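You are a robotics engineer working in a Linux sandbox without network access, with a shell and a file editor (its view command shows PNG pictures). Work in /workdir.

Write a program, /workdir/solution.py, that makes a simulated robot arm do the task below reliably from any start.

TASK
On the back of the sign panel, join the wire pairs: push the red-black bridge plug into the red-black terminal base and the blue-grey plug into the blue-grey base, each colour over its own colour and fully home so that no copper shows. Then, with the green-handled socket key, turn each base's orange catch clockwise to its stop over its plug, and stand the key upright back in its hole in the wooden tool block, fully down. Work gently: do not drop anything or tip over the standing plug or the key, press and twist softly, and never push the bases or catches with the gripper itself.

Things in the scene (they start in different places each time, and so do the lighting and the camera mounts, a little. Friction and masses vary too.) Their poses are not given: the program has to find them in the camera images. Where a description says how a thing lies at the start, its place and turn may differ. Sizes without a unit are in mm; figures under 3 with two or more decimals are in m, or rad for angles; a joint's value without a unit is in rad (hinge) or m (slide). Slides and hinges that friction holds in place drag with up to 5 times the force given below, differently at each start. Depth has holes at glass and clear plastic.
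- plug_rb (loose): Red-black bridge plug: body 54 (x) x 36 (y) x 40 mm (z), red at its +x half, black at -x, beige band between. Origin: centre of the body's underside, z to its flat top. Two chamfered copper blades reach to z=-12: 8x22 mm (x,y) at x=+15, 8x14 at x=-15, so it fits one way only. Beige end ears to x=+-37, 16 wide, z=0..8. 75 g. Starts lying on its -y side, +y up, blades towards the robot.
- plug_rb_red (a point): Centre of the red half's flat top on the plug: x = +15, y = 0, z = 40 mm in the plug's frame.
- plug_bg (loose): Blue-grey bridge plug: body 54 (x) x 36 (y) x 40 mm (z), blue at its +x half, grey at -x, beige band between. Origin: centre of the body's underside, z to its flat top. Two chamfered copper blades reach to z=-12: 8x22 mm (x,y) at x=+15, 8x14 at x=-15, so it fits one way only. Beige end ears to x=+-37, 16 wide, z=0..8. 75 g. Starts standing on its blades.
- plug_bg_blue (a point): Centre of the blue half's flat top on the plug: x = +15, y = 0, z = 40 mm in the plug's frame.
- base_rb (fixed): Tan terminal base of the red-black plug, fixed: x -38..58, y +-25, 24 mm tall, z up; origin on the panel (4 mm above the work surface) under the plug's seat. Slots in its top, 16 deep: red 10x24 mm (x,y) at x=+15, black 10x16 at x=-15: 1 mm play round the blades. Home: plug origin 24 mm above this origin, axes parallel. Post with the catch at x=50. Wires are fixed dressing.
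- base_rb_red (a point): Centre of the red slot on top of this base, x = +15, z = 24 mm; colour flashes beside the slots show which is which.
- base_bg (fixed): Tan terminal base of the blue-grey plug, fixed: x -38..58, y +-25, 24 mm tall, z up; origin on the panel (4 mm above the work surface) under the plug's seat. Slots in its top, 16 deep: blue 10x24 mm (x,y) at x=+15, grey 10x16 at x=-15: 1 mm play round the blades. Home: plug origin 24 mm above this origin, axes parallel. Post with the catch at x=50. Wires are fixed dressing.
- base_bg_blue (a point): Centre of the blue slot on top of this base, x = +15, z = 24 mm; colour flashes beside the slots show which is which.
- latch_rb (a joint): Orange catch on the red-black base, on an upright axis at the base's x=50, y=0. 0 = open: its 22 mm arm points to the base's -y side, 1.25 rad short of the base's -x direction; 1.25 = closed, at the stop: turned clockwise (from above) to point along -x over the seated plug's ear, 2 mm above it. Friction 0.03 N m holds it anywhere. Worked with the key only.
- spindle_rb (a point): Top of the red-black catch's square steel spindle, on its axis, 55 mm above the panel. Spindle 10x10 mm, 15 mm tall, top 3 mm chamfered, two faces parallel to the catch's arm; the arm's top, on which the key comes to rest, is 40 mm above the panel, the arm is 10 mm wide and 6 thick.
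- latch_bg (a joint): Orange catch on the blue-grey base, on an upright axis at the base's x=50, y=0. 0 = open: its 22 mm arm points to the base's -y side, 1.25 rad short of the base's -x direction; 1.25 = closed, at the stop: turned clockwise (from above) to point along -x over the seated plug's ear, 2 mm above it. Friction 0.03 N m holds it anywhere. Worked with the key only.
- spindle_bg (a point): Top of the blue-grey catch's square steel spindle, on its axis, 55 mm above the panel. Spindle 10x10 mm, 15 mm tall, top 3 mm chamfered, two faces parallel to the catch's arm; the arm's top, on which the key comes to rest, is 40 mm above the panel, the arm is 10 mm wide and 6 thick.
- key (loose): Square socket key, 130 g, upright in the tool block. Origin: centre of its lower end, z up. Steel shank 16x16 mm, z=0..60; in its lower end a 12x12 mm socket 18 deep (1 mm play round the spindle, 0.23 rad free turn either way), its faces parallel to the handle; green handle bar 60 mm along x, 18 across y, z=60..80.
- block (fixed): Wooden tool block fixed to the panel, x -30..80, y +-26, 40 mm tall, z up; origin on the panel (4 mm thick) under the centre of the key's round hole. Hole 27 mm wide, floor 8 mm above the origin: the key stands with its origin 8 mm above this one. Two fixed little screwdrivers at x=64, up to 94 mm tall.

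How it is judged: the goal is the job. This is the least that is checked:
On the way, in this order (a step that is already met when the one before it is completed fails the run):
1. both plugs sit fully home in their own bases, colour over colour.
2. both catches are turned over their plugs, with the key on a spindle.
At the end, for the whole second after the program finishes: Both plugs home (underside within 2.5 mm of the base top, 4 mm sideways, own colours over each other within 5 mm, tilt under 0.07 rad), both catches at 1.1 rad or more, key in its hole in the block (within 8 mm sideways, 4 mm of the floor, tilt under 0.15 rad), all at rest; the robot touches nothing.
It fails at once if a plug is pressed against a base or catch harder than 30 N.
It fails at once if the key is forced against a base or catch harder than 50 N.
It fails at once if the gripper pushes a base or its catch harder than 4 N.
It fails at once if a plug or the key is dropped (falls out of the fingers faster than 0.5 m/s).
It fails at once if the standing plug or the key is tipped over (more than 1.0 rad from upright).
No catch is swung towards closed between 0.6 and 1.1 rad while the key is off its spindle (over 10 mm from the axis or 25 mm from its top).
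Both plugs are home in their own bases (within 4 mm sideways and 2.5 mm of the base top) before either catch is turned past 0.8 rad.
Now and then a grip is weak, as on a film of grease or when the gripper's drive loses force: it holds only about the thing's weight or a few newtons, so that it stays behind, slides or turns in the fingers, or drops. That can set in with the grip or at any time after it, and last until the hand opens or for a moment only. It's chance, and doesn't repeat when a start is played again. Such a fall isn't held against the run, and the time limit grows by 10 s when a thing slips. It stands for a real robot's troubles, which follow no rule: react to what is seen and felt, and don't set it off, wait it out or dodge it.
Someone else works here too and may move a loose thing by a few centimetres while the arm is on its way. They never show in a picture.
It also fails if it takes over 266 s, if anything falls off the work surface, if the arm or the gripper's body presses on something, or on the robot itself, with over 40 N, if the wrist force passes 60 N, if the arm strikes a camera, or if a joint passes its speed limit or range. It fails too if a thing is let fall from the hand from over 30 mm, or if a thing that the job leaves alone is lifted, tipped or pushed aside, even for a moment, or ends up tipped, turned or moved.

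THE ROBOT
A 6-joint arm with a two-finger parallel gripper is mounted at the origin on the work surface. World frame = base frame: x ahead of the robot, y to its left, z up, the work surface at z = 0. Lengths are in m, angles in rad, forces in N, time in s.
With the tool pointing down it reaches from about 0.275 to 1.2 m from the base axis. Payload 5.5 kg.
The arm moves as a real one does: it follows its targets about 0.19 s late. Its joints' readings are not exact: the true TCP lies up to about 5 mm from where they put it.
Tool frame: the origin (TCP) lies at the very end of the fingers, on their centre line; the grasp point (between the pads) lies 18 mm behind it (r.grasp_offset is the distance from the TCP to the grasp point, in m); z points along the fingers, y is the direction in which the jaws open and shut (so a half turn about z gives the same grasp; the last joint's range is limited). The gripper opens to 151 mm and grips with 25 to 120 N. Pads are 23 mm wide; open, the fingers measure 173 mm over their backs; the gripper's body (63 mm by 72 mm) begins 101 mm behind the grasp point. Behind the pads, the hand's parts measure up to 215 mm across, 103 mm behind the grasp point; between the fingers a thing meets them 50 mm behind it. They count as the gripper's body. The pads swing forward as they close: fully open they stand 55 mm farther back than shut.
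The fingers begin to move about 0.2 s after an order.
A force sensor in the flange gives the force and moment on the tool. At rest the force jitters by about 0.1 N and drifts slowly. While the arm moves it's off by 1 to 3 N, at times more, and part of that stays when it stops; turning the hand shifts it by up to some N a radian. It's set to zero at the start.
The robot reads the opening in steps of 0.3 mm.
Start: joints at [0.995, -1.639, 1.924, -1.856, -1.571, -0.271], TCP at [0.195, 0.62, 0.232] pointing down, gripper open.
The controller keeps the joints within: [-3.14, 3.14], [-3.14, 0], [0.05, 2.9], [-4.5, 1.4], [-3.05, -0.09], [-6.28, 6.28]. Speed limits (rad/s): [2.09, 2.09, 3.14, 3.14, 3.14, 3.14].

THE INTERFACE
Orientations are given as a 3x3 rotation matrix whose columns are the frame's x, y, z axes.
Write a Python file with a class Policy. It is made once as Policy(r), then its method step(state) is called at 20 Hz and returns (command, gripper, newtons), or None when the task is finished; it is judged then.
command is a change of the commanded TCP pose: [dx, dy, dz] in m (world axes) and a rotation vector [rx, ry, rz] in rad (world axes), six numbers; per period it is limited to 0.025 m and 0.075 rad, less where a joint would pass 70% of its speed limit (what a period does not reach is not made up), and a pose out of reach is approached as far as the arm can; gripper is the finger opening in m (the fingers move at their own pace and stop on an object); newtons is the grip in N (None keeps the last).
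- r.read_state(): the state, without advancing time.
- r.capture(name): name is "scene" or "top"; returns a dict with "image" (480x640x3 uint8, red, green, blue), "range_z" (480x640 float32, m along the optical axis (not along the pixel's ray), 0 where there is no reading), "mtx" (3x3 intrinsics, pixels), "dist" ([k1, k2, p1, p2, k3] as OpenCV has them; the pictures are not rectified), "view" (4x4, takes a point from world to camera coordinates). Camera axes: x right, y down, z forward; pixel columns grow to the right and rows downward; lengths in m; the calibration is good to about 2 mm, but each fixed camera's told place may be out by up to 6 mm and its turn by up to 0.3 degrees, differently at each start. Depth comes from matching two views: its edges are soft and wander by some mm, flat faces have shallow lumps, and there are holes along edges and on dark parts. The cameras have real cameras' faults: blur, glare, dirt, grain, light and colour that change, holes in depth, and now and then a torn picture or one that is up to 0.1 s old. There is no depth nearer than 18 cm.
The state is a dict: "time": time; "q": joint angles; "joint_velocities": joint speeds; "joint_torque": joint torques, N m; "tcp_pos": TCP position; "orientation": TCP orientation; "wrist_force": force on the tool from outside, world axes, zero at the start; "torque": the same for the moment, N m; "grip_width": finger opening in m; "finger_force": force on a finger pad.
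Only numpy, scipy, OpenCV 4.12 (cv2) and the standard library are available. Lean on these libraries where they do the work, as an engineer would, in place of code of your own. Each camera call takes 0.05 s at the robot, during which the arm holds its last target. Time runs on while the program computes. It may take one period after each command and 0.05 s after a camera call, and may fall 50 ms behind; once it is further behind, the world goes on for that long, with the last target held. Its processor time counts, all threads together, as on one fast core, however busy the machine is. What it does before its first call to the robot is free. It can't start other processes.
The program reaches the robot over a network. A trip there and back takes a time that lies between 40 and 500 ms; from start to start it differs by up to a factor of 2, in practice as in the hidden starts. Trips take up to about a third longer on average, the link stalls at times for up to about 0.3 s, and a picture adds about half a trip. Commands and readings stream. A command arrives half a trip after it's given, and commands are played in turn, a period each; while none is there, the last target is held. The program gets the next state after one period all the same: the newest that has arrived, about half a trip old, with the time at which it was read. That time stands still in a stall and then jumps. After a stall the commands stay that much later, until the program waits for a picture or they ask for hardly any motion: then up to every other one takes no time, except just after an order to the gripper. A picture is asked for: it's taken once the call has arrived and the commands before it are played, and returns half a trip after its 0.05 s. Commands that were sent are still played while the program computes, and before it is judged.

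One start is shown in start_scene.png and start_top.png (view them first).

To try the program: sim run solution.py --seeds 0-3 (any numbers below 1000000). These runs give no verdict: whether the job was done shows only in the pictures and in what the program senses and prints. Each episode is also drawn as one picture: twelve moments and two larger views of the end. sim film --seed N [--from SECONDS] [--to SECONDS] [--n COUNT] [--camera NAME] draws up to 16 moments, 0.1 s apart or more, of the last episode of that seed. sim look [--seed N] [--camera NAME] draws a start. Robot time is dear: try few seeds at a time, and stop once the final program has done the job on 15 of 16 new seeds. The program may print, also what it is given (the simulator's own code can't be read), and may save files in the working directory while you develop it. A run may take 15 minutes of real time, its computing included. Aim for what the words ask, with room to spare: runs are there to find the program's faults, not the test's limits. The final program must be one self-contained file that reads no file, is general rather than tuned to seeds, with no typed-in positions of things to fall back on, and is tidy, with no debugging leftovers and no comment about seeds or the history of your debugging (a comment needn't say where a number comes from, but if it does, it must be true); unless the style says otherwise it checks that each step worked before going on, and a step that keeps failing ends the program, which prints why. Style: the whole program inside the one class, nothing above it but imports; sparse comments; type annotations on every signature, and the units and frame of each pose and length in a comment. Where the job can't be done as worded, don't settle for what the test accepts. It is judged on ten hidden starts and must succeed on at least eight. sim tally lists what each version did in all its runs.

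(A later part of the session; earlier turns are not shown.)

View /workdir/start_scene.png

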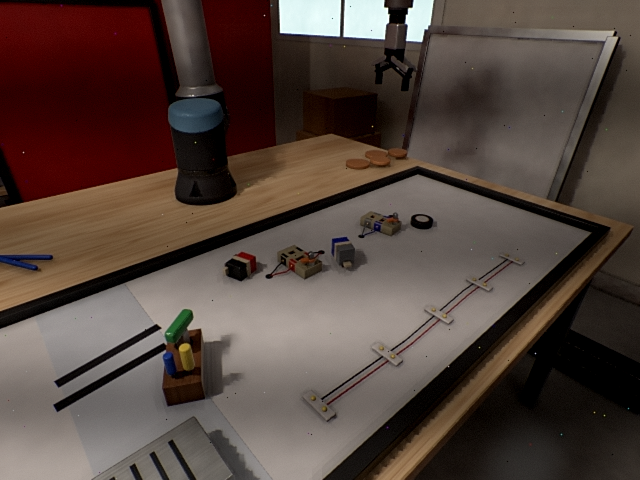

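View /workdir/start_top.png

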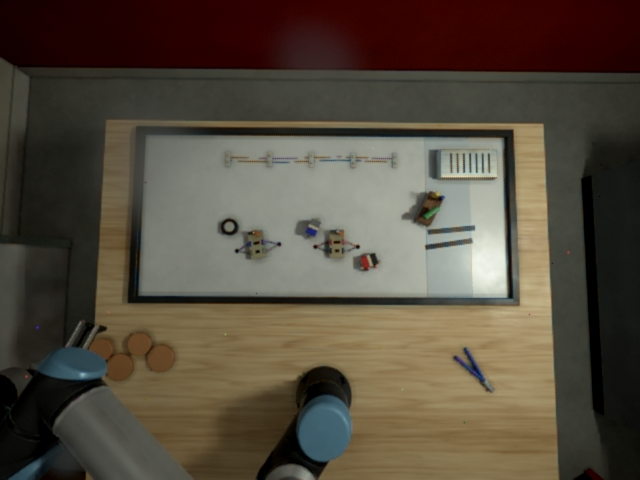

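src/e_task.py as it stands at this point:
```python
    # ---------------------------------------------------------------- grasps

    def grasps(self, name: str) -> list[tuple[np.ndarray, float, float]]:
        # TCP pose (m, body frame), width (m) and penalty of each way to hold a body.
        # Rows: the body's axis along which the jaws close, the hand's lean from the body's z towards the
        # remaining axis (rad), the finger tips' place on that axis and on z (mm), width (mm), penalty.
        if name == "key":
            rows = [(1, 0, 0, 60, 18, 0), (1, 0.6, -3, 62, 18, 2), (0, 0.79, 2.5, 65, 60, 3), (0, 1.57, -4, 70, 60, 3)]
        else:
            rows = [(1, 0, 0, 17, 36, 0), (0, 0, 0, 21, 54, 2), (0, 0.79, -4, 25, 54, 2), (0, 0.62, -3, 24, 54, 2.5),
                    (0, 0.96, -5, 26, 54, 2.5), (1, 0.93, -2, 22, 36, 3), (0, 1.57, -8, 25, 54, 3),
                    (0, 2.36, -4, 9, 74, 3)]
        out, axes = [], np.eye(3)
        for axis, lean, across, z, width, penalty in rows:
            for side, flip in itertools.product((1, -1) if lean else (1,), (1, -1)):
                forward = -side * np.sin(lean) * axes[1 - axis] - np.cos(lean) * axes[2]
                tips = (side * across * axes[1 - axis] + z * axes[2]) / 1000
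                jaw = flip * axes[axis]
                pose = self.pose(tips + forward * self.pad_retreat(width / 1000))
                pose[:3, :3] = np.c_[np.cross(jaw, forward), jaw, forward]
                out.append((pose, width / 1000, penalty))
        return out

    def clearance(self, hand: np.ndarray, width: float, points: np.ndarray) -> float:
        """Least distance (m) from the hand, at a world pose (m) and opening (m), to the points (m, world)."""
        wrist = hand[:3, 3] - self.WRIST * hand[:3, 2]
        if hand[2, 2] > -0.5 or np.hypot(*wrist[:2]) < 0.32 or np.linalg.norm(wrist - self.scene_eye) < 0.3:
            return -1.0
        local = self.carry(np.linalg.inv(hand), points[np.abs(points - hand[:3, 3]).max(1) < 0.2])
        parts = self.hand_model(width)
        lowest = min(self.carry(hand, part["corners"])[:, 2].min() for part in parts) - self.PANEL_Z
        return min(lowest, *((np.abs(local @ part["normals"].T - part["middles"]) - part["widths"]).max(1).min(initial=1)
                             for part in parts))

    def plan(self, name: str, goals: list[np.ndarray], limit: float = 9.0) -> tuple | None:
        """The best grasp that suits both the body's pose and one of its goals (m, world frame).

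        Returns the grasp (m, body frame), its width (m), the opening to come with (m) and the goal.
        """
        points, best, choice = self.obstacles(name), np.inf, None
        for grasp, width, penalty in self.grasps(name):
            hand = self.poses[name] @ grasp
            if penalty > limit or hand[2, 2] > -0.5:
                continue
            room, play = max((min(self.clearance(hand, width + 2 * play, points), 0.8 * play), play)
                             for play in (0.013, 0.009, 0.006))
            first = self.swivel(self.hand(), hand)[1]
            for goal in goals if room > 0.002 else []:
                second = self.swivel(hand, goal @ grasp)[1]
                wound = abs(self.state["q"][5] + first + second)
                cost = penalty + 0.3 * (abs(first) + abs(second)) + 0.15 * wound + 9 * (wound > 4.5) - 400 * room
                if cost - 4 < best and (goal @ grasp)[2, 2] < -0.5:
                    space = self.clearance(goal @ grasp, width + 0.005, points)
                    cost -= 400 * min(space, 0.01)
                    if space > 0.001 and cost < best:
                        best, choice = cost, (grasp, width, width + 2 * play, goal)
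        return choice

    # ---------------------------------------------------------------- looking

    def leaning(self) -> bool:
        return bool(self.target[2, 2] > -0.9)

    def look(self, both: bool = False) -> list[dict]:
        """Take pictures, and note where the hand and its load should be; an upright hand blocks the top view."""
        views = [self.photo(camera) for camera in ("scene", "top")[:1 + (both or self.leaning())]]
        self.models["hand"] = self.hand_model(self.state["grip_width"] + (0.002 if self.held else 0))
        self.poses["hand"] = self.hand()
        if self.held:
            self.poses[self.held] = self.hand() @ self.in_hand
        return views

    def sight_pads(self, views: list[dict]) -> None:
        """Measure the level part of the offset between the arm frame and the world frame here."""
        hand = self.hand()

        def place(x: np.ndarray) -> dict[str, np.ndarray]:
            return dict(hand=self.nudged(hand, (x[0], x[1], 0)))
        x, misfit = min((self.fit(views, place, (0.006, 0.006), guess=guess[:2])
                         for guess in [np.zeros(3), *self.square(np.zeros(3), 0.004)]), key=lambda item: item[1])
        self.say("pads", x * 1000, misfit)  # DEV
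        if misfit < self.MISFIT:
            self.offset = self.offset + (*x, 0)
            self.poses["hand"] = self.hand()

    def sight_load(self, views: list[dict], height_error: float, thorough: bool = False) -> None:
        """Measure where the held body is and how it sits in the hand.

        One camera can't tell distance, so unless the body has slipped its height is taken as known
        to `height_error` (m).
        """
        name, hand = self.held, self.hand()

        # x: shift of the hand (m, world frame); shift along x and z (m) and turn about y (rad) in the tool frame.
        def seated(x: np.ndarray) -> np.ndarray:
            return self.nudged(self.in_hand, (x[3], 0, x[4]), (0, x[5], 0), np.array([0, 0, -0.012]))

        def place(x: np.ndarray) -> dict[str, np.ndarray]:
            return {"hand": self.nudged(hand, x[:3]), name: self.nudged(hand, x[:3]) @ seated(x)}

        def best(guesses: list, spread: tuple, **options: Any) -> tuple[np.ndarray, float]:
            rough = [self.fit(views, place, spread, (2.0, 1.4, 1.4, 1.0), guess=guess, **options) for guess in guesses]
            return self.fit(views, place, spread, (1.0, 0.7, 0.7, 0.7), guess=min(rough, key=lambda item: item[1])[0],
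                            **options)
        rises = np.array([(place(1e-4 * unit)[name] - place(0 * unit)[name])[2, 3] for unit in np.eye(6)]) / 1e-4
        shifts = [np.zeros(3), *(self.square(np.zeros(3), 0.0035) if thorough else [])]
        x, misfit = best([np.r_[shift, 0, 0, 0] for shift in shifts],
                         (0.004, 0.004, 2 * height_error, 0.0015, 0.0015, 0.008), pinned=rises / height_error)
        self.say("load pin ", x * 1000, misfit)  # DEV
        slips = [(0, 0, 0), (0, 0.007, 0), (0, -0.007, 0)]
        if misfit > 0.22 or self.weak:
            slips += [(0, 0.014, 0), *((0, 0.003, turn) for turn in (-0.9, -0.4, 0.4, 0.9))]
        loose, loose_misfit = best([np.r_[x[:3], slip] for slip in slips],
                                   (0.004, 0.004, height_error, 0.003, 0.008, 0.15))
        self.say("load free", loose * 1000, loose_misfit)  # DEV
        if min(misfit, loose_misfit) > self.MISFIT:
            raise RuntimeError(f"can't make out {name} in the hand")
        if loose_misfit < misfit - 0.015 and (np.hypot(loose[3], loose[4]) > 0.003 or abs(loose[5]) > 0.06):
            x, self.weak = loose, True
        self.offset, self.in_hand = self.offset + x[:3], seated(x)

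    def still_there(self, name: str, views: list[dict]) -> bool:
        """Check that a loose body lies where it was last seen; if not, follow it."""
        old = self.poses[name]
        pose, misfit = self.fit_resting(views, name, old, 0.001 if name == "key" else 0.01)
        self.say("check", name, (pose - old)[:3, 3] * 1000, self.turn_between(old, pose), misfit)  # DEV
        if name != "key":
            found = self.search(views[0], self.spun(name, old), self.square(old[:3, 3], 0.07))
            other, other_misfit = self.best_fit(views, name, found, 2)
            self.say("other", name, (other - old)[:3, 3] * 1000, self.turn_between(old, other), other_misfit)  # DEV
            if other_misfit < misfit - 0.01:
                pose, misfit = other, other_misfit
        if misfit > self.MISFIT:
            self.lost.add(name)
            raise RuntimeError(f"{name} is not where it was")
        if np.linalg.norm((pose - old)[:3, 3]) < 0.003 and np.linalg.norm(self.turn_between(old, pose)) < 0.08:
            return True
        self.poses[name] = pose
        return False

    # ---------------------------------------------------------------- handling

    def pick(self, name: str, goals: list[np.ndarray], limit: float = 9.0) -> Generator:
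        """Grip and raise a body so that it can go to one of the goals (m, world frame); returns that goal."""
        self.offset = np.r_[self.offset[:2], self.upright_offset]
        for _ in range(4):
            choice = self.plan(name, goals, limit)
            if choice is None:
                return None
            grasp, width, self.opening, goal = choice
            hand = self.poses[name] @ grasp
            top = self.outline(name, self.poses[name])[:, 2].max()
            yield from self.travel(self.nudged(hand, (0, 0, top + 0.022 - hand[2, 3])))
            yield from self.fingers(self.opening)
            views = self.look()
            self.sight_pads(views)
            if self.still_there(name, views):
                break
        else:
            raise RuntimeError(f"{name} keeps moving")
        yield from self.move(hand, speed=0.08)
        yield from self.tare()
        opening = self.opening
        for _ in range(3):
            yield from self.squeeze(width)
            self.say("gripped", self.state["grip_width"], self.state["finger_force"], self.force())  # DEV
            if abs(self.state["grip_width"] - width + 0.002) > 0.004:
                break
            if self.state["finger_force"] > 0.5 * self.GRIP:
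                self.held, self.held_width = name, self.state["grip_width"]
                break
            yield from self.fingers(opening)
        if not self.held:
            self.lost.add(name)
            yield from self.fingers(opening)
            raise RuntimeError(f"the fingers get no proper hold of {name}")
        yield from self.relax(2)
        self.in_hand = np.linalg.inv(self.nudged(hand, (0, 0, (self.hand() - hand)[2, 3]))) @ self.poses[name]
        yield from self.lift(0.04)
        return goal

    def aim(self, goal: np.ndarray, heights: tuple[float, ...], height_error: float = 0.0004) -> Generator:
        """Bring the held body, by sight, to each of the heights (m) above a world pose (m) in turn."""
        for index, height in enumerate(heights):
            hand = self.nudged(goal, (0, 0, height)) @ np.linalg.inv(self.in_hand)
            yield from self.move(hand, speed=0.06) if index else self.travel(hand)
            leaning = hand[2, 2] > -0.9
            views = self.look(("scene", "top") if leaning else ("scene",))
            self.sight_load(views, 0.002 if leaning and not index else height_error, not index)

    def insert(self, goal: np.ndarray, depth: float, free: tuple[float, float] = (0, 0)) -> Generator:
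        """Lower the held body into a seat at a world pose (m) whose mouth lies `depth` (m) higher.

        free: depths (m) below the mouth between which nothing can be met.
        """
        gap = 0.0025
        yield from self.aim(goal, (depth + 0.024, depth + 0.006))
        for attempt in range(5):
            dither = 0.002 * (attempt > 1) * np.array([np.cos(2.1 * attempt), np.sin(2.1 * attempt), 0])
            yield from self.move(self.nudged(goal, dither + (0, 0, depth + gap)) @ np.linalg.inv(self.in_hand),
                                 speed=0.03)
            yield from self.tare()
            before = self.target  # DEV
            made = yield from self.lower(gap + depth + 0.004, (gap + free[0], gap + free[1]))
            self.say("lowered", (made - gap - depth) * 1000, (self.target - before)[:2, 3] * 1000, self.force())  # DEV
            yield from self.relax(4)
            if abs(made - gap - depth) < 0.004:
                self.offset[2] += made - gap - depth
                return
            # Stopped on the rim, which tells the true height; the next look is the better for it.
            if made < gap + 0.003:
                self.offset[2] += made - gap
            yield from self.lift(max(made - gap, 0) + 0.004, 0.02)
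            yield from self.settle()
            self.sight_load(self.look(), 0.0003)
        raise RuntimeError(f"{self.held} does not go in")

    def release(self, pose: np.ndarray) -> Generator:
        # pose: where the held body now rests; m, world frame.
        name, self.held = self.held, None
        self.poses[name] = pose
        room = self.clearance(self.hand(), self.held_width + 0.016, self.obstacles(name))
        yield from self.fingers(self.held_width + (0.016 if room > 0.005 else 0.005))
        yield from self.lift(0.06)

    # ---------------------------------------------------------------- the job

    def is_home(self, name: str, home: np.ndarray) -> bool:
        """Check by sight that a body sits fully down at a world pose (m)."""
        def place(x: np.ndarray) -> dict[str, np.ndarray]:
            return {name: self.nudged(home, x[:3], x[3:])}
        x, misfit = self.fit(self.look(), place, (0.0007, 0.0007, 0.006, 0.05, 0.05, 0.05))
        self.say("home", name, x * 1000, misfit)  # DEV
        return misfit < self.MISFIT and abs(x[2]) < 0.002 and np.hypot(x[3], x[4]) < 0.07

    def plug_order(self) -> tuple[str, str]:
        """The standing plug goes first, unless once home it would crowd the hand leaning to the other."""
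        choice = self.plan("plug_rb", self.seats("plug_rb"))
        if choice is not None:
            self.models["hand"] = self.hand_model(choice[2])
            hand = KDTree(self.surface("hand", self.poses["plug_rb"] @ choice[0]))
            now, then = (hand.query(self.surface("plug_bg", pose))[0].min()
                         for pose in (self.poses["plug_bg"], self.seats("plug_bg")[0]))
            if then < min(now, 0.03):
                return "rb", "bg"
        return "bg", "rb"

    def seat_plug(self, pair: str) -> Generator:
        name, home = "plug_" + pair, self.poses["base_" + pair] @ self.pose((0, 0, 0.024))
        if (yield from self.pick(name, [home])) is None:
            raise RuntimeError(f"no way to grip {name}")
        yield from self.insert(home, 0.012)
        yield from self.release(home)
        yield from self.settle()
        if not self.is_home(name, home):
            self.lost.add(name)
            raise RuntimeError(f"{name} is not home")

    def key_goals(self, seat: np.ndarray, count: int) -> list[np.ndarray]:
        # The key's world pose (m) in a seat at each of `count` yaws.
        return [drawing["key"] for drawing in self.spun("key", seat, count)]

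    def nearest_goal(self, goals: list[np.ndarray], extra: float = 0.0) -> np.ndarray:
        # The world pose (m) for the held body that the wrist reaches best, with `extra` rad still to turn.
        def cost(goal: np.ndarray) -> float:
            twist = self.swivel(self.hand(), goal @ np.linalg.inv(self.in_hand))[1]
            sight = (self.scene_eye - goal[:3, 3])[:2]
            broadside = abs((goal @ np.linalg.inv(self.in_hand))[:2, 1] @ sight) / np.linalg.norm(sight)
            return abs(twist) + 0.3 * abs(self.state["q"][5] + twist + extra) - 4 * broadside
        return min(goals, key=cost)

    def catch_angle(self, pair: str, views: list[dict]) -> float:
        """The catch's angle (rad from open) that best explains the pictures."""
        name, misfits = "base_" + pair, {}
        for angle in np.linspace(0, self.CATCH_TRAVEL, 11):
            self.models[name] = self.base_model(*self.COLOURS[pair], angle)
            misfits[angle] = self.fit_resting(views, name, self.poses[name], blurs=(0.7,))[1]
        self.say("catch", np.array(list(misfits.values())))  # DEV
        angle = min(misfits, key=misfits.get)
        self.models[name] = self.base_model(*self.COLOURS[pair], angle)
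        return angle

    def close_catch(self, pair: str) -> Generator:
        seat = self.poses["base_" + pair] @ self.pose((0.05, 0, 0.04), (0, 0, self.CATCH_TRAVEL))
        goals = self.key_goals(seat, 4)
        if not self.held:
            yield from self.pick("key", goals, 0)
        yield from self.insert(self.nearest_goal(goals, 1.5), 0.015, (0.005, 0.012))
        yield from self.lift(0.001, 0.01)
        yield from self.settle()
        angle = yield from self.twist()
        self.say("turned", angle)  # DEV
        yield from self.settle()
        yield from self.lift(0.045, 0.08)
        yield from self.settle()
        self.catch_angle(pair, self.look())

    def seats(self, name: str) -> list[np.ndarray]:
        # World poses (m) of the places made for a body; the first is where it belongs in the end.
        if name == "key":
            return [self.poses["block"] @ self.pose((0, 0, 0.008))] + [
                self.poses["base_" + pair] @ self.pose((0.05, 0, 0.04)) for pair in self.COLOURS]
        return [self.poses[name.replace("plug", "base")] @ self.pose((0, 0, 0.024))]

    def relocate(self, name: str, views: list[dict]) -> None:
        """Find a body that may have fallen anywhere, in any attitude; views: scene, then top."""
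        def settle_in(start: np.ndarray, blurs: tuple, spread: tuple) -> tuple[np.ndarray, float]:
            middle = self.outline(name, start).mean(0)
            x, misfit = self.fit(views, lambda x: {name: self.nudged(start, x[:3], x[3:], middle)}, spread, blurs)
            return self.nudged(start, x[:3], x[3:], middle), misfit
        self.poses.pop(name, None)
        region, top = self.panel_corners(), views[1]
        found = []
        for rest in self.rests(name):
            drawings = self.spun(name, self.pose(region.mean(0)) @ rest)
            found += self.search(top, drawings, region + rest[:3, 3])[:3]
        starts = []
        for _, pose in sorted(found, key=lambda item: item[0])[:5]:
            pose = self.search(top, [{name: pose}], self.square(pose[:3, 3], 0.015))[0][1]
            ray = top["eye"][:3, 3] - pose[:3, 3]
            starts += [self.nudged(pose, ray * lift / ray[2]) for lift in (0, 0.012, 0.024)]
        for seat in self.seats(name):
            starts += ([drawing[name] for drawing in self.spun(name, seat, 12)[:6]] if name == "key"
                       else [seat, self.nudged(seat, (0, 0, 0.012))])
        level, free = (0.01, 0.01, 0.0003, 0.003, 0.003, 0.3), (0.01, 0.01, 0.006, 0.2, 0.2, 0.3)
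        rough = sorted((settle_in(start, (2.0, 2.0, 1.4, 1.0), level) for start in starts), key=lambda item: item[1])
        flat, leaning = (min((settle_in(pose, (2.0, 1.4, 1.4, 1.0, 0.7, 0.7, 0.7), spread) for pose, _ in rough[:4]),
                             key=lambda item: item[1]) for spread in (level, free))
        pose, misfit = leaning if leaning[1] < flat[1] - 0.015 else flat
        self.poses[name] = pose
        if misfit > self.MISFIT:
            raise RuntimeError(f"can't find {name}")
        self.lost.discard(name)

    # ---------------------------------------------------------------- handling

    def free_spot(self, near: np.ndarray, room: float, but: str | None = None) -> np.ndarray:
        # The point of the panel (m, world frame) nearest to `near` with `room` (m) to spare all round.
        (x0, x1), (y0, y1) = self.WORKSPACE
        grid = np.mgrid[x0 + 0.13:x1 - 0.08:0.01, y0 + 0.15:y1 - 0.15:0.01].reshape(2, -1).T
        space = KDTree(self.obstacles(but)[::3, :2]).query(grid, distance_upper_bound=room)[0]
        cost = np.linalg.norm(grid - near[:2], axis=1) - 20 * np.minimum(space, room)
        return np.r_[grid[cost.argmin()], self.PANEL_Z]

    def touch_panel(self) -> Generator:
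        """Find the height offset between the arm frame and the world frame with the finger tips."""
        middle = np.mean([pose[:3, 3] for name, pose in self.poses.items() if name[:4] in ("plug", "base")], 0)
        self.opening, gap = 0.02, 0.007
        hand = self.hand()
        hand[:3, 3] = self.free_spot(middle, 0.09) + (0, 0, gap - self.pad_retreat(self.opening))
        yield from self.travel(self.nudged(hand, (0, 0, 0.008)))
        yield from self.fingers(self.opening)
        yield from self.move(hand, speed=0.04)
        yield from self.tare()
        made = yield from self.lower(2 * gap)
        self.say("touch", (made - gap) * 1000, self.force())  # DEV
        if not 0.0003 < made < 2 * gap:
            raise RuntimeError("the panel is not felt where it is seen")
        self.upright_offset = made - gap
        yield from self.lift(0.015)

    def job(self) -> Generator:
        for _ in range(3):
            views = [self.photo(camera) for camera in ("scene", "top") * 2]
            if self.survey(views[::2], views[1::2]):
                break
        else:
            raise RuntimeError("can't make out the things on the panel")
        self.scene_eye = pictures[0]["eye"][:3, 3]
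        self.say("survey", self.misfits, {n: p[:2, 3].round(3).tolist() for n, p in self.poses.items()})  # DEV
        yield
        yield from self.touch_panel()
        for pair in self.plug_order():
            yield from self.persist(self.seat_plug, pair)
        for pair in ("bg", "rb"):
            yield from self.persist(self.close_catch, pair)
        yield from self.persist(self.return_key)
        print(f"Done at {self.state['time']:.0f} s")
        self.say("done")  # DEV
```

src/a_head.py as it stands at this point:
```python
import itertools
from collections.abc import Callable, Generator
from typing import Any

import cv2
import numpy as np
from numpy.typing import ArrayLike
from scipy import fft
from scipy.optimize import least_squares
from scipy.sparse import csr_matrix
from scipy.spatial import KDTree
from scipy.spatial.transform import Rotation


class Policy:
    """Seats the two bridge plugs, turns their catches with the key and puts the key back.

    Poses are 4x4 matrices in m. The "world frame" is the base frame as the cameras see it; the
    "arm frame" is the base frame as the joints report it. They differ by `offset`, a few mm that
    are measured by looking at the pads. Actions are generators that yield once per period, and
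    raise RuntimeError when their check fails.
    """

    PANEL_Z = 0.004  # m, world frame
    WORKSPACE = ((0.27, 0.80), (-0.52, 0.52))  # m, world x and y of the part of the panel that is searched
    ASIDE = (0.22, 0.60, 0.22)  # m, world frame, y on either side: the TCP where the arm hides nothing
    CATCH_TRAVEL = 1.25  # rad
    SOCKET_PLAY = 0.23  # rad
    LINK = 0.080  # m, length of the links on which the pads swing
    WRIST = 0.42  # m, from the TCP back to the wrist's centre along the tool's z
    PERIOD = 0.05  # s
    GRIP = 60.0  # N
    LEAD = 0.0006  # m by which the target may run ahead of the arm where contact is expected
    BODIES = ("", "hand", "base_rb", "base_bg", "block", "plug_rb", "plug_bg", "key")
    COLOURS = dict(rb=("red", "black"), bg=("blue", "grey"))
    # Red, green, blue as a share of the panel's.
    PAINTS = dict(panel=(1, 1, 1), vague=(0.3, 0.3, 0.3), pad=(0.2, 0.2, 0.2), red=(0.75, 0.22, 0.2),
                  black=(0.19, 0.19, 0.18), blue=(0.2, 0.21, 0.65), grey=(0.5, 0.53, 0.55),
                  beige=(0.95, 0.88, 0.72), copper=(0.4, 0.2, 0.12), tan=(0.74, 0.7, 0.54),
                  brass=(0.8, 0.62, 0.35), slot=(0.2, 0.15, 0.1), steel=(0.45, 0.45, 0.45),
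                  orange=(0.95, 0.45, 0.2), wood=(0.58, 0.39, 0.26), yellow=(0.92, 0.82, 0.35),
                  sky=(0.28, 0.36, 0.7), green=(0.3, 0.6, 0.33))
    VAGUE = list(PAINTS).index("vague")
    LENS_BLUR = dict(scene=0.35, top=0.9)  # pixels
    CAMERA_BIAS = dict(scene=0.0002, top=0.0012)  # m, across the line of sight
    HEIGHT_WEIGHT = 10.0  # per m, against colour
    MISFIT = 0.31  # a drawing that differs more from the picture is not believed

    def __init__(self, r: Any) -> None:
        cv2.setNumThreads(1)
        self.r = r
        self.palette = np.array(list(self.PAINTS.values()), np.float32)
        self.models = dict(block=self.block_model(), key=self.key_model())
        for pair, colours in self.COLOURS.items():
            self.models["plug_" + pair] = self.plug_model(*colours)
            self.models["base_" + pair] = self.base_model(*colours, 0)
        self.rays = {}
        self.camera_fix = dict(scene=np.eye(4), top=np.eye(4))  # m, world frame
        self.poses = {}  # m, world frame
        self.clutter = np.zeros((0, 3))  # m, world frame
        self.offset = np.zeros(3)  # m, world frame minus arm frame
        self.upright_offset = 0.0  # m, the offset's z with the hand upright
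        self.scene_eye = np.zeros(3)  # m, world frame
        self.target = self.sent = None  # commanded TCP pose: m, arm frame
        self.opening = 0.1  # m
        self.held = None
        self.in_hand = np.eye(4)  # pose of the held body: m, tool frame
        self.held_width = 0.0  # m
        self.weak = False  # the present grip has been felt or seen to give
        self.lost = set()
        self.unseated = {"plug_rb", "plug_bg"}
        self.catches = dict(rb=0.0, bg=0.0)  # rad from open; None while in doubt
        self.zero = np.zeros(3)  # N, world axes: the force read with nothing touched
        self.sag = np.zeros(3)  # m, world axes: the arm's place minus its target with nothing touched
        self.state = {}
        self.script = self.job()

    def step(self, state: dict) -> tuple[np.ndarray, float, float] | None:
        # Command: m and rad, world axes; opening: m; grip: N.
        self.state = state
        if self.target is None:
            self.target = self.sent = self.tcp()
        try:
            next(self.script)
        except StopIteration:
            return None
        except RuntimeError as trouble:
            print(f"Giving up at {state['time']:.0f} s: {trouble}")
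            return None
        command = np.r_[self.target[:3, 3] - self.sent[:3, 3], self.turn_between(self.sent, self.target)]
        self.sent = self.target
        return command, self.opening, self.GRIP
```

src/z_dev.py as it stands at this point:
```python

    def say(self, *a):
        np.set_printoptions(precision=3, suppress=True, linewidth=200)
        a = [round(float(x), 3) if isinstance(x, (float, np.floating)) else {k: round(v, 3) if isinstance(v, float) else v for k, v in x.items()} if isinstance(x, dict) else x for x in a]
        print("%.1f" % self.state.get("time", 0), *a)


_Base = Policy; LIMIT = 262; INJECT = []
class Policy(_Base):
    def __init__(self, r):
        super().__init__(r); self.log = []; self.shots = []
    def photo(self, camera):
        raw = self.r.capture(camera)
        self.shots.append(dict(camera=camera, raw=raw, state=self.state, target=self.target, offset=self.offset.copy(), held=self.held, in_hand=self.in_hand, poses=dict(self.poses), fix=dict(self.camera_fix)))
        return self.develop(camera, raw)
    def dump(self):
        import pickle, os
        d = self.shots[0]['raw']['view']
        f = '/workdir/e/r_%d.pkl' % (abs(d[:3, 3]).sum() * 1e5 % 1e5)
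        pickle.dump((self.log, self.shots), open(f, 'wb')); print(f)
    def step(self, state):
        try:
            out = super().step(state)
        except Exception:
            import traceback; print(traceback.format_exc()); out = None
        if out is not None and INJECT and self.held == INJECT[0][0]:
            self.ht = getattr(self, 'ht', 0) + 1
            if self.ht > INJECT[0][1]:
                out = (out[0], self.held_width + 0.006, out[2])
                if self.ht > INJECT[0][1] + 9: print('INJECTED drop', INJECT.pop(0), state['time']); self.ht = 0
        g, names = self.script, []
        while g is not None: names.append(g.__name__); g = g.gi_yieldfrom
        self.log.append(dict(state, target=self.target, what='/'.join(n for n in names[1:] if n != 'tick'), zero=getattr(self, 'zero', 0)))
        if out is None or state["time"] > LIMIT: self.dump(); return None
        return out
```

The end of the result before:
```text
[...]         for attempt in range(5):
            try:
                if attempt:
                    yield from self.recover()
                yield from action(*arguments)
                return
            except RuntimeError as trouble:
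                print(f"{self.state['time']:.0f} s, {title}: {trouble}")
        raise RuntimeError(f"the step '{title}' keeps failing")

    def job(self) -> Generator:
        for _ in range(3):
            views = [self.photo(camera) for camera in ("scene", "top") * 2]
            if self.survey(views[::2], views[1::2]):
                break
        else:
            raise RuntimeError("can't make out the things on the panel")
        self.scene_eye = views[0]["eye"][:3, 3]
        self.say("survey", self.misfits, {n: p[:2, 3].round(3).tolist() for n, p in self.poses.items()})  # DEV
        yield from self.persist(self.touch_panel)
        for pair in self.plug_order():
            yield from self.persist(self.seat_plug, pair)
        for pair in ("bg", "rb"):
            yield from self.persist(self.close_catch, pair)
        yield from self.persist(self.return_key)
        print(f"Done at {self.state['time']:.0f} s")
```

```bash
cd /workdir && sim film --seed 7 --from 125 --to 145 --n 12; sim tally; sed -n 60,195p src/c_vision.py
```

```text
picture: /workdir/pics/part_1_7.png
version 1, probe0.py: 8 runs, on seeds 0-7; peak wrist force 0 N, highest fall 0 mm, largest shift of a thing to be left alone 0 mm
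version 2, probe1.py: 1 runs, on seeds 0; peak wrist force 42 N, highest fall 0 mm, largest shift of a thing to be left alone 0 mm
version 3, dev.py: 1 runs, on seeds 1; peak wrist force 12 N, highest fall 0 mm, largest shift of a thing to be left alone 0 mm
version 4, dev.py: 2 runs, on seeds 1-2; peak wrist force 12 N, highest fall 0 mm, largest shift of a thing to be left alone 0 mm
version 5, dev.py: 1 runs, on seeds 2; peak wrist force 17 N, highest fall 0 mm, largest shift of a thing to be left alone 0 mm
version 6, dev.py: 2 runs, on seeds 2-3; peak wrist force 27 N, highest fall 0 mm, largest shift of a thing to be left alone 0 mm
version 7, dev.py: 4 runs, on seeds 3-6; peak wrist force 26 N, highest fall 0 mm, largest shift of a thing to be left alone 0 mm
version 8, probe2.py: 32 runs, on seeds 100-131; peak wrist force 0 N, highest fall 0 mm, largest shift of a thing to be left alone 0 mm
version 9, inj.py: 1 runs, on seeds 7; peak wrist force 22 N, highest fall 83 mm, largest shift of a thing to be left alone 0 mm
version 10, inj.py: 1 runs, on seeds 7; peak wrist force 60 N, highest fall 63 mm, largest shift of a thing to be left alone 0 mm
version 11, inj2.py: 2 runs, on seeds 8-9; peak wrist force 17 N, highest fall 84 mm, largest shift of a thing to be left alone 0 mm
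The program as it stands hasn't run.
            return None
        cols, rows = np.meshgrid(*[np.arange(n * fine) for n in high - low])
        # Staggered rays resolve edges that run along the pixel grid.
        u = low[0] + (cols + (rows % fine + 0.5) / fine) / fine - 0.5
        v = low[1] + (rows + (fine - cols % fine - 0.5) / fine) / fine - 0.5
        rays = cv2.remap(self.rays[view["camera"]], u.astype(np.float32), v.astype(np.float32), cv2.INTER_LINEAR)
        rays = np.einsum("ij,hwj->ihw", view["eye"][:3, :3].astype(np.float32), rays)
        return dict(view=view, middle=points.mean(0), low=low, size=high - low, fine=fine, rays=np.ascontiguousarray(rays),
                    crop=np.s_[low[1]:high[1], low[0]:high[0]])

    def render(self, window: dict, poses: dict[str, np.ndarray], onto: tuple | None = None) -> tuple:
        """Depth (m, optical axis) and face code of each ray, for bodies at world poses (m)."""
        rays, view = window["rays"], window["view"]
        depth, code = ((np.full(rays.shape[1:], 9, np.float32), np.zeros(rays.shape[1:], np.int32))
                       if onto is None else (onto[0].copy(), onto[1].copy()))
        for name, pose in poses.items():
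            parts = self.models[name]
            pixels = self.project(view, self.carry(pose, np.vstack([p["corners"] for p in parts])))
            pixels = (pixels.reshape(-1, 8, 2) - window["low"] + 0.5) * window["fine"]
            lows = np.maximum(pixels.min(1) - 1, 0).astype(int)
            highs = np.minimum(pixels.max(1) + 2, depth.shape[::-1]).astype(int)
            eye = (view["eye"][:3, 3] - pose[:3, 3]) @ pose[:3, :3]
            for part, (u0, v0), (u1, v1) in zip(parts, lows, highs):
                if u1 <= u0 or v1 <= v0:
                    continue
                box = np.s_[v0:v1, u0:u1]
                normals = (part["normals"] @ pose[:3, :3].T).astype(np.float32)
                slope = 1 / (normals @ rays[:, v0:v1, u0:u1].reshape(3, -1) + 1e-9)
                middle = (part["middles"] - part["normals"] @ eye).astype(np.float32)[:, None] * slope
                reach = part["widths"].astype(np.float32)[:, None] * np.abs(slope)
                enter = middle - reach
                near = enter.max(0)
                hit = (near < (middle + reach).min(0)) & (near < depth[box].ravel())
                where = hit.reshape(depth[box].shape)
                depth[box][where] = near[hit]
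                code[box][where] = 1000 * self.BODIES.index(name) + part["code"] + enter[:3, hit].argmax(0)
        return depth, code

    def outline(self, name: str, pose: np.ndarray) -> np.ndarray:
        # Corners (m, world frame) of a body's clearly drawn parts.
        return self.carry(pose, np.vstack([p["corners"] for p in self.models[name] if p["paint"] != "vague"]))

    def compare(self, window: dict, poses: dict[str, np.ndarray], twists: dict[str, np.ndarray],
                blur: float) -> tuple[np.ndarray, np.ndarray, float]:
        """Normal equations and misfit of the drawn bodies against the picture; face colours are free."""
        # poses: m, world frame; twists[name][k]: 4x4 world motion of the body per unit of parameter k.
        view, fine, (cols, rows) = window["view"], window["fine"], window["size"]
        depth, code = self.render(window, poses, window["still"])
        faces = np.flatnonzero(np.bincount(np.r_[0, code.ravel()]))
        face = np.searchsorted(faces, code)
        pixel = (np.arange(rows * fine) // fine * cols)[:, None] + np.arange(cols * fine) // fine
        cover = np.bincount((pixel * len(faces) + face).ravel(), minlength=rows * cols * len(faces))
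        cover = cover.reshape(rows, cols, -1).astype(np.float32) / fine ** 2
        paint = faces % 1000 // 10
        moving = np.isin(faces // 1000, [self.BODIES.index(n) for n in poses]) & (paint != self.VAGUE)
        square = np.ones((3, 3), np.uint8)
        drawn = depth[fine // 2::fine, fine // 2::fine]
        measured = view["depth"][window["crop"]]
        hidden = (measured > 0) & (measured < cv2.erode(drawn, square, iterations=2) - 0.06) \
            & (view["points"][window["crop"]][..., 2] > 0.13) & (cv2.erode(drawn, square, iterations=2) < 9)
        hidden = cv2.dilate(cv2.morphologyEx(hidden.astype(np.uint8), cv2.MORPH_OPEN, square), square, iterations=3)
        hidden = (hidden > 0) | (cv2.dilate(cover[..., paint == self.VAGUE].sum(2), square) > 0)
        own = cover[..., moving].sum(2)
        used = (cv2.dilate(own, square, iterations=int(1.5 + blur)) > 0) & ~hidden
        if (own * used).sum() < 15:
            return 0, 0, np.nan
        sharp = view["image"][window["crop"]] / view["white"][window["crop"]].mean((0, 1))
        image = cv2.GaussianBlur(sharp, (0, 0), blur)
        open_ground = (cv2.erode(cover[..., 0], square, iterations=int(0.7 + blur)) > 0.99) & ~hidden
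        ground = self.spread(sharp, open_ground, 2.2 * blur)
        soft = np.hypot(blur, self.LENS_BLUR[view["camera"]])
        cover = cv2.GaussianBlur(cover, (0, 0), soft).reshape(rows, cols, -1)[used]
        target = image[used] - cover[:, :1] * ground[used]
        cover, usual = cover[:, 1:], self.palette[paint[1:]]
        # Faces of one paint share most of their colour.
        group, level = faces[1:] // 10, 0.5 + usual.mean(1)
        belief = np.linalg.inv((np.eye(len(group)) + 2 * (group == group[:, None])) * np.outer(level, level))
        weight = np.ones(len(target), np.float32)
        for _ in range(3):
            gram = (cover.T * weight) @ cover + belief
            colours = np.linalg.solve(gram, (cover.T * weight) @ target + belief @ usual)
            residual = target - cover @ colours
            error = (residual ** 2).sum(1)
            noise = max(np.median(error), 0.025 ** 2)
            weight = 1 / (1 + error / (4 * noise))

        # A pixel changes where an edge crosses it, and the edge moves with the nearer surface.
        loose = 3 * len(twists)
        count = loose + len(next(iter(twists.values())))
        tint = np.vstack([np.zeros(3), colours])
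        eye, to_pixels = view["eye"], view["lens"][0][0, 0]
        slopes = np.zeros((rows * cols, count, 3))
        for axis, stride in enumerate((1, cols * fine)):
            v, u = np.nonzero(np.diff(code // 10 * 3 + code % 10 % 3, axis=1 - axis))
            first = v * cols * fine + u
            pair = np.stack([first, first + stride])
            sides, cells = face.ravel()[pair], pixel.ravel()[pair]
            shade = tint[sides] + (sides == 0)[..., None] * ground.reshape(-1, 3)[cells]
            front = np.where(depth.ravel()[pair[0]] < depth.ravel()[pair[1]], *pair)
            ray, far = window["rays"].reshape(3, -1)[:, front].T, depth.ravel()[front][:, None]
            point = np.c_[eye[:3, 3] + ray * far, np.ones(len(ray))]
            across = (eye[:3, axis] - (ray @ eye[:3, axis])[:, None] * eye[:3, 2]) * to_pixels / far
            flow = np.zeros((len(ray), count))
            for index, (name, twist) in enumerate(twists.items()):
                mine = code.ravel()[front] // 1000 == self.BODIES.index(name)
                flow[mine, loose:] = np.einsum("kni,ni->nk", point[mine] @ twist[:, :3].transpose(0, 2, 1), across[mine])
                flow[mine, 3 * index:3 * index + 3] = across[mine]
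            change = (flow[..., None] * (shade[0] - shade[1])[:, None]).reshape(len(ray), 3 * count) / (2 * fine)
            scatter = csr_matrix((np.ones(cells.size), (cells.ravel(), np.tile(np.arange(len(ray)), 2))),
                                 (rows * cols, len(ray)))
            slopes += (scatter @ change).reshape(slopes.shape)
        slopes = cv2.GaussianBlur(slopes.reshape(rows, cols, -1).astype(np.float32), (0, 0), soft)[used]
        slopes = slopes - cover @ np.linalg.solve(gram, (cover.T * weight) @ slopes)
        slopes = slopes.reshape(-1, count, 3).transpose(0, 2, 1).reshape(-1, count)
        # Neighbouring pixels share their errors, so each counts for a fraction.
        weighted = slopes.T * np.repeat(weight, 3) / (noise * 12)
        area = cover.sum(0) * moving[1:]
        shown, wanted = self.hue(colours), self.hue(usual)
        gain = np.clip((shown * wanted).sum(1) @ area / ((shown ** 2).sum(1) @ area + 1e-6), 0.35, 2.2)
        off_colour = np.linalg.norm(gain * shown - wanted, axis=1) @ area / area.sum()
        solid = (cv2.erode(own, square) > 0.99) & used & (measured > 0)
        off_depth = np.sum(np.abs(measured - drawn)[solid] > 0.02) / (solid.sum() + 10)
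        unexplained = np.sqrt(np.minimum(error, 0.35 ** 2).mean() / (image[used].var(0).sum() + 0.003))
        misfit = 0.4 * unexplained + 0.6 * off_colour + 0.15 * off_depth
        window["dbg"] = (image, used, residual, colours, faces, area, unexplained, off_colour, off_depth)  # DEV
        # A camera may see the bodies a little displaced, and their apparent size is no guide to distance.
        sight = window["middle"] - eye[:3, 3]
        single = 0.0002 ** 2 * np.eye(3) + 0.02 ** 2 * np.outer(sight, sight) / (sight @ sight)
        common = self.CAMERA_BIAS[view["camera"]] ** 2 * np.eye(3)
        trust = np.linalg.inv(np.kron(np.eye(len(twists)), single) + np.tile(common, (len(twists), len(twists))))
        info, pull = weighted @ slopes, weighted @ residual.ravel()
        share = info[loose:, :loose] @ np.linalg.inv(info[:loose, :loose] + trust)
        return info[loose:, loose:] - share @ info[:loose, loose:], pull[loose:] - share @ pull[:loose], float(misfit)

    @staticmethod
    def hue(colours: np.ndarray) -> np.ndarray:
```

View /workdir/pics/part_1_7.png

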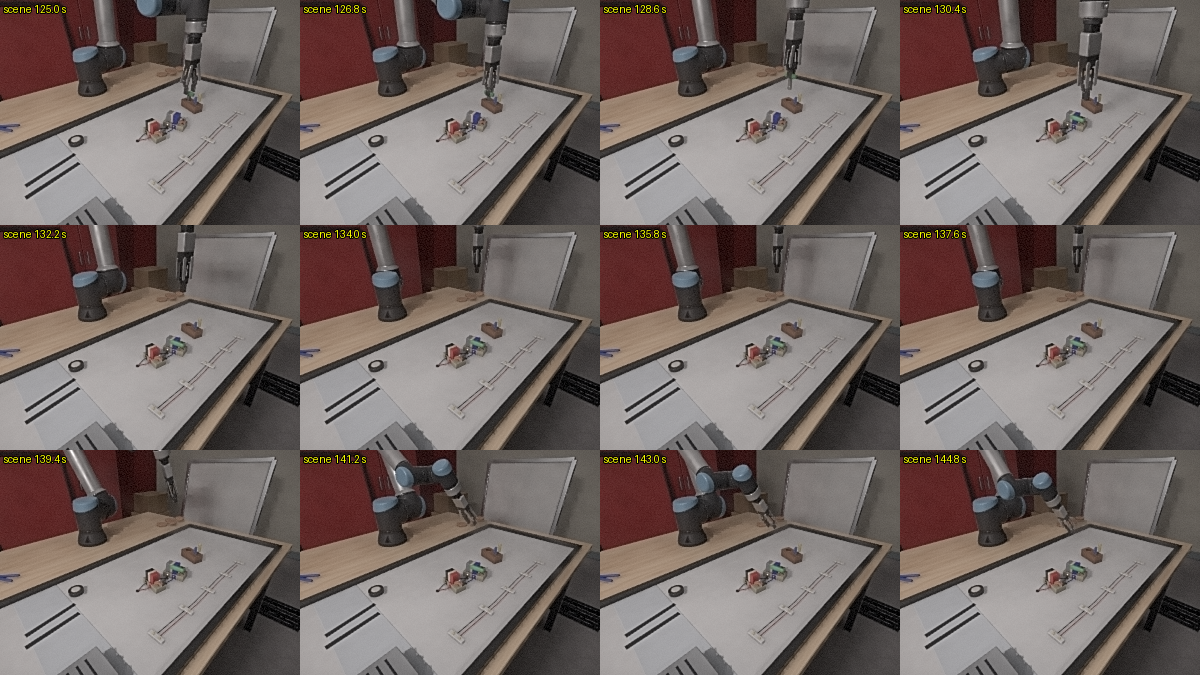

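```bash
cd /workdir && python3 - <<'E'
import re
p='src/e_task.py'; s=open(p).read()
a=s.index("    def relocate("); b=s.index("    # ---------------------------------------------------------------- handling")
new='''    def fallen_poses(self, name: str, top: dict, level: float) -> list[np.ndarray]:
        # Rough world poses (m) that the top view suggests for a body resting about `level` (m) above the panel.
        region, found, poses = self.panel_corners() + (0, 0, level), [], []
        for rest in self.rests(name):
            drawings = self.spun(name, self.pose(region.mean(0)) @ rest)
            found += self.search(top, drawings, region + rest[:3, 3])[:3]
        for _, pose in sorted(found, key=lambda item: item[0])[:5]:
            pose = self.search(top, [{name: pose}], self.square(pose[:3, 3], 0.015))[0][1]
            ray = top["eye"][:3, 3] - pose[:3, 3]
            poses += [self.nudged(pose, ray * lift / ray[2]) for lift in (0, 0.012, 0.024)]
        return poses

    def relocate(self, name: str, views: list[dict]) -> None:
        """Find a body in one of its seats, or wherever and however it has fallen; views: scene, then top."""
        def settle_in(start: np.ndarray, blurs: tuple, spread: tuple) -> tuple[np.ndarray, float]:
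            middle = self.outline(name, start).mean(0)
            x, misfit = self.fit(views, lambda x: {name: self.nudged(start, x[:3], x[3:], middle)}, spread, blurs)
            return self.nudged(start, x[:3], x[3:], middle), misfit
        self.poses.pop(name, None)
        starts = []
        for seat in self.seats(name):
            starts += self.key_poses(seat, 12)[:6] if name == "key" else [seat, self.nudged(seat, (0, 0, 0.012))]
        # Spreads: m along and rad about the world axes.
        flush, free = (0.01, 0.01, 0.0003, 0.003, 0.003, 0.3), (0.01, 0.01, 0.006, 0.2, 0.2, 0.3)
        for level in (0, 0.05, 0.025):
            starts += self.fallen_poses(name, views[1], level)
            rough = sorted((settle_in(start, (2.0, 2.0, 1.4, 1.0), flush) for start in starts), key=lambda f: f[1])
            flat, leaning = (min((settle_in(pose, (2.0, 1.4, 1.4, 1.0, 0.7, 0.7, 0.7), spread)
                                  for pose, _ in rough[:4]), key=lambda f: f[1]) for spread in (flush, free))
            pose, misfit = leaning if leaning[1] < flat[1] - 0.015 else flat
            self.say("relocated", name, level, pose[:3].ravel(), flat[1], leaning[1])  # DEV
            if misfit < self.SURE_MISFIT:
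                self.poses[name] = pose
                self.lost.discard(name)
                return
            starts = []
        raise RuntimeError(f"can't find {name}")

'''
s=s[:a]+new+s[b:]
s=s.replace('(0.007 if name == "key" else 0.0022)','(0.011 if name == "key" else 0.0022)')
s=s.replace('np.hypot(x[3], x[4]) < 0.1 else','np.hypot(x[3], x[4]) < 0.14 else')
open(p,'w').write(s)
p='src/a_head.py'; s=open(p).read()
s=s.replace("is not believed\n","is not believed\n    SURE_MISFIT = 0.26  # the same for a body that could be anywhere\n")
open(p,'w').write(s)
p='src/z_dev.py'; s=open(p).read()
s=s.replace("pickle.dump((self.log, self.shots), open(f, 'wb'))","pickle.dump((self.log, self.shots[:4] + self.shots[4:][-38:]), open(f, 'wb'))")
open(p,'w').write(s)
E
grep -n "self.poses\[name\]\|self.poses\[" src/e_task.py | head -40; ls -la e | tail -20; cat t8.py
```

```text
42:            hand = self.poses[name] @ grasp
68:        self.poses["hand"] = self.hand()
70:            self.poses[self.held] = self.hand() @ self.in_hand
84:            self.poses["hand"] = self.hand()
125:        old = self.poses[name]
139:        self.poses[name] = pose
157:            misfits[angle] = self.fit_resting(views, name, self.poses[name], blurs=(0.7,))[1]
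174:            return [self.poses["block"] @ self.pose((0, 0, 0.008))] + [
175:                self.poses["base_" + pair] @ self.pose((0.05, 0, 0.04)) for pair in self.COLOURS]
176:        return [self.poses[name.replace("plug", "base")] @ self.pose((0, 0, 0.024))]
210:                self.poses[name] = pose
245:        hand, opening = self.poses[name] @ grasp, self.opening
255:                self.in_hand = np.linalg.inv(self.nudged(hand, (0, 0, (self.hand() - hand)[2, 3]))) @ self.poses[name]
271:            hand = self.poses[name] @ grasp
273:                    if np.linalg.norm((self.poses[other] - hand)[:3, 3]) < 0.15]
274:            top = max(self.outline(body, self.poses[body])[:, 2].max() for body in [name, *near])
333:        self.poses[name] = pose
350:        spot = self.free_spot(self.poses[name][:3, 3], 0.11, name)
400:        seat, pose = self.seats(name)[0], self.poses[name]
410:            hand = KDTree(self.surface("hand", self.poses["plug_rb"] @ choice[0]))
412:                         for pose in (self.poses["plug_bg"], self.seats("plug_bg")[0]))
441:        spindle = self.poses["base_" + pair] @ self.pose((0.05, 0, 0.04), (0, 0, self.CATCH_TRAVEL - start))
total 526932
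drwxr-xr-x 2 agent agent     4096 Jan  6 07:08 .
drwxr-xr-x 7 agent agent     4096 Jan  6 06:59 ..
-rw-r--r-- 1 agent agent    10748 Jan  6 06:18 S.pkl
-rw-r--r-- 1 agent agent 65160825 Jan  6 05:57 p1.pkl
-rw-r--r-- 1 agent agent 67108864 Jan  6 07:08 r_70236.pkl
-rw-r--r-- 1 agent agent 55748793 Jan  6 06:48 r_70437.pkl
-rw-r--r-- 1 agent agent 41782424 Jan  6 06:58 r_70785.pkl
-rw-r--r-- 1 agent agent 67108864 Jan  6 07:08 r_71121.pkl
-rw-r--r-- 1 agent agent 19793577 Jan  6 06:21 r_72172.pkl
-rw-r--r-- 1 agent agent 53525188 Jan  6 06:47 r_72930.pkl
-rw-r--r-- 1 agent agent 57837359 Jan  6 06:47 r_74076.pkl
-rw-r--r-- 1 agent agent 55678655 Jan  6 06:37 r_74117.pkl
-rw-r--r-- 1 agent agent 55791094 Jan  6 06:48 r_75457.pkl
from t1 import *
from rv import overlay,grid
import multiprocessing as mp
def one(f):
    caps=pickle.load(open(f,'rb'));P=Policy(None)
    sc=[P.develop(*c) for c in caps[0::2]];tp=[P.develop(*c) for c in caps[1::2]]
    P.survey(sc,tp);P.scene_eye=sc[0]['eye'][:3,3];P.state=dict(q=np.zeros(6));P.target=P.pose((.5,0,.1),(np.pi,0,0))
    K=P.poses['key'];im=np.hstack([overlay(P,sc[1],{'key':K},K[:3,3]+[0,0,.05],40,3),overlay(P,tp[1],{'key':K},K[:3,3]+[0,0,.05],20,6)])
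    s='%s key %s %.2f'%(f[3:9],(K-P.poses['block'])[:2,3]*1000,P.misfits['key'])
    for n in ('key','plug_rb','plug_bg'):
        T=P.poses[n];s+=' | %s true %.2f false'%(n,P.fit_resting(sc[1:],n,T)[1])
        for w in ([P.nudged(T,(.04,0,0)),P.nudged(T,(0,.04,0)),P.nudged(T,turn=(0,0,3.14 if n!='key' else 1.5)),P.seats(n)[-1]]):
            q,m=P.fit_resting(sc[1:],n,w);s+=' %.2f'%m if np.abs(q-T)[:3,3].max()>.005 or abs(np.sin(yaw(q)-yaw(T)))>.2 or (n!='key' and q[:2,0]@T[:2,0]<0) else ' ----'
    P.poses['plug_bg']=P.seats('plug_bg')[0]
    if P.plan('plug_rb',P.seats('plug_rb')) is None:
        pts=P.obstacles('plug_rb');print(f,P.poses['plug_rb'][:3].round(2).tolist())
        for g,w,p in P.grasps('plug_rb')[4:16:4]:
            h=P.poses['plug_rb']@g;print(h[:3,3]-.42*h[:3,2],[round(P.clearance(h,w+2*k,pts),4) for k in (.013,.006)],P.clearance(P.seats('plug_rb')[0]@g,w+.005,pts))
    return s,im
r=mp.Pool(4).map(one,sorted(glob.glob('d2/*.pkl')))
for s,_ in r: print(s)
cv2.imwrite('z0.png',grid([i for _,i in r],4))
```

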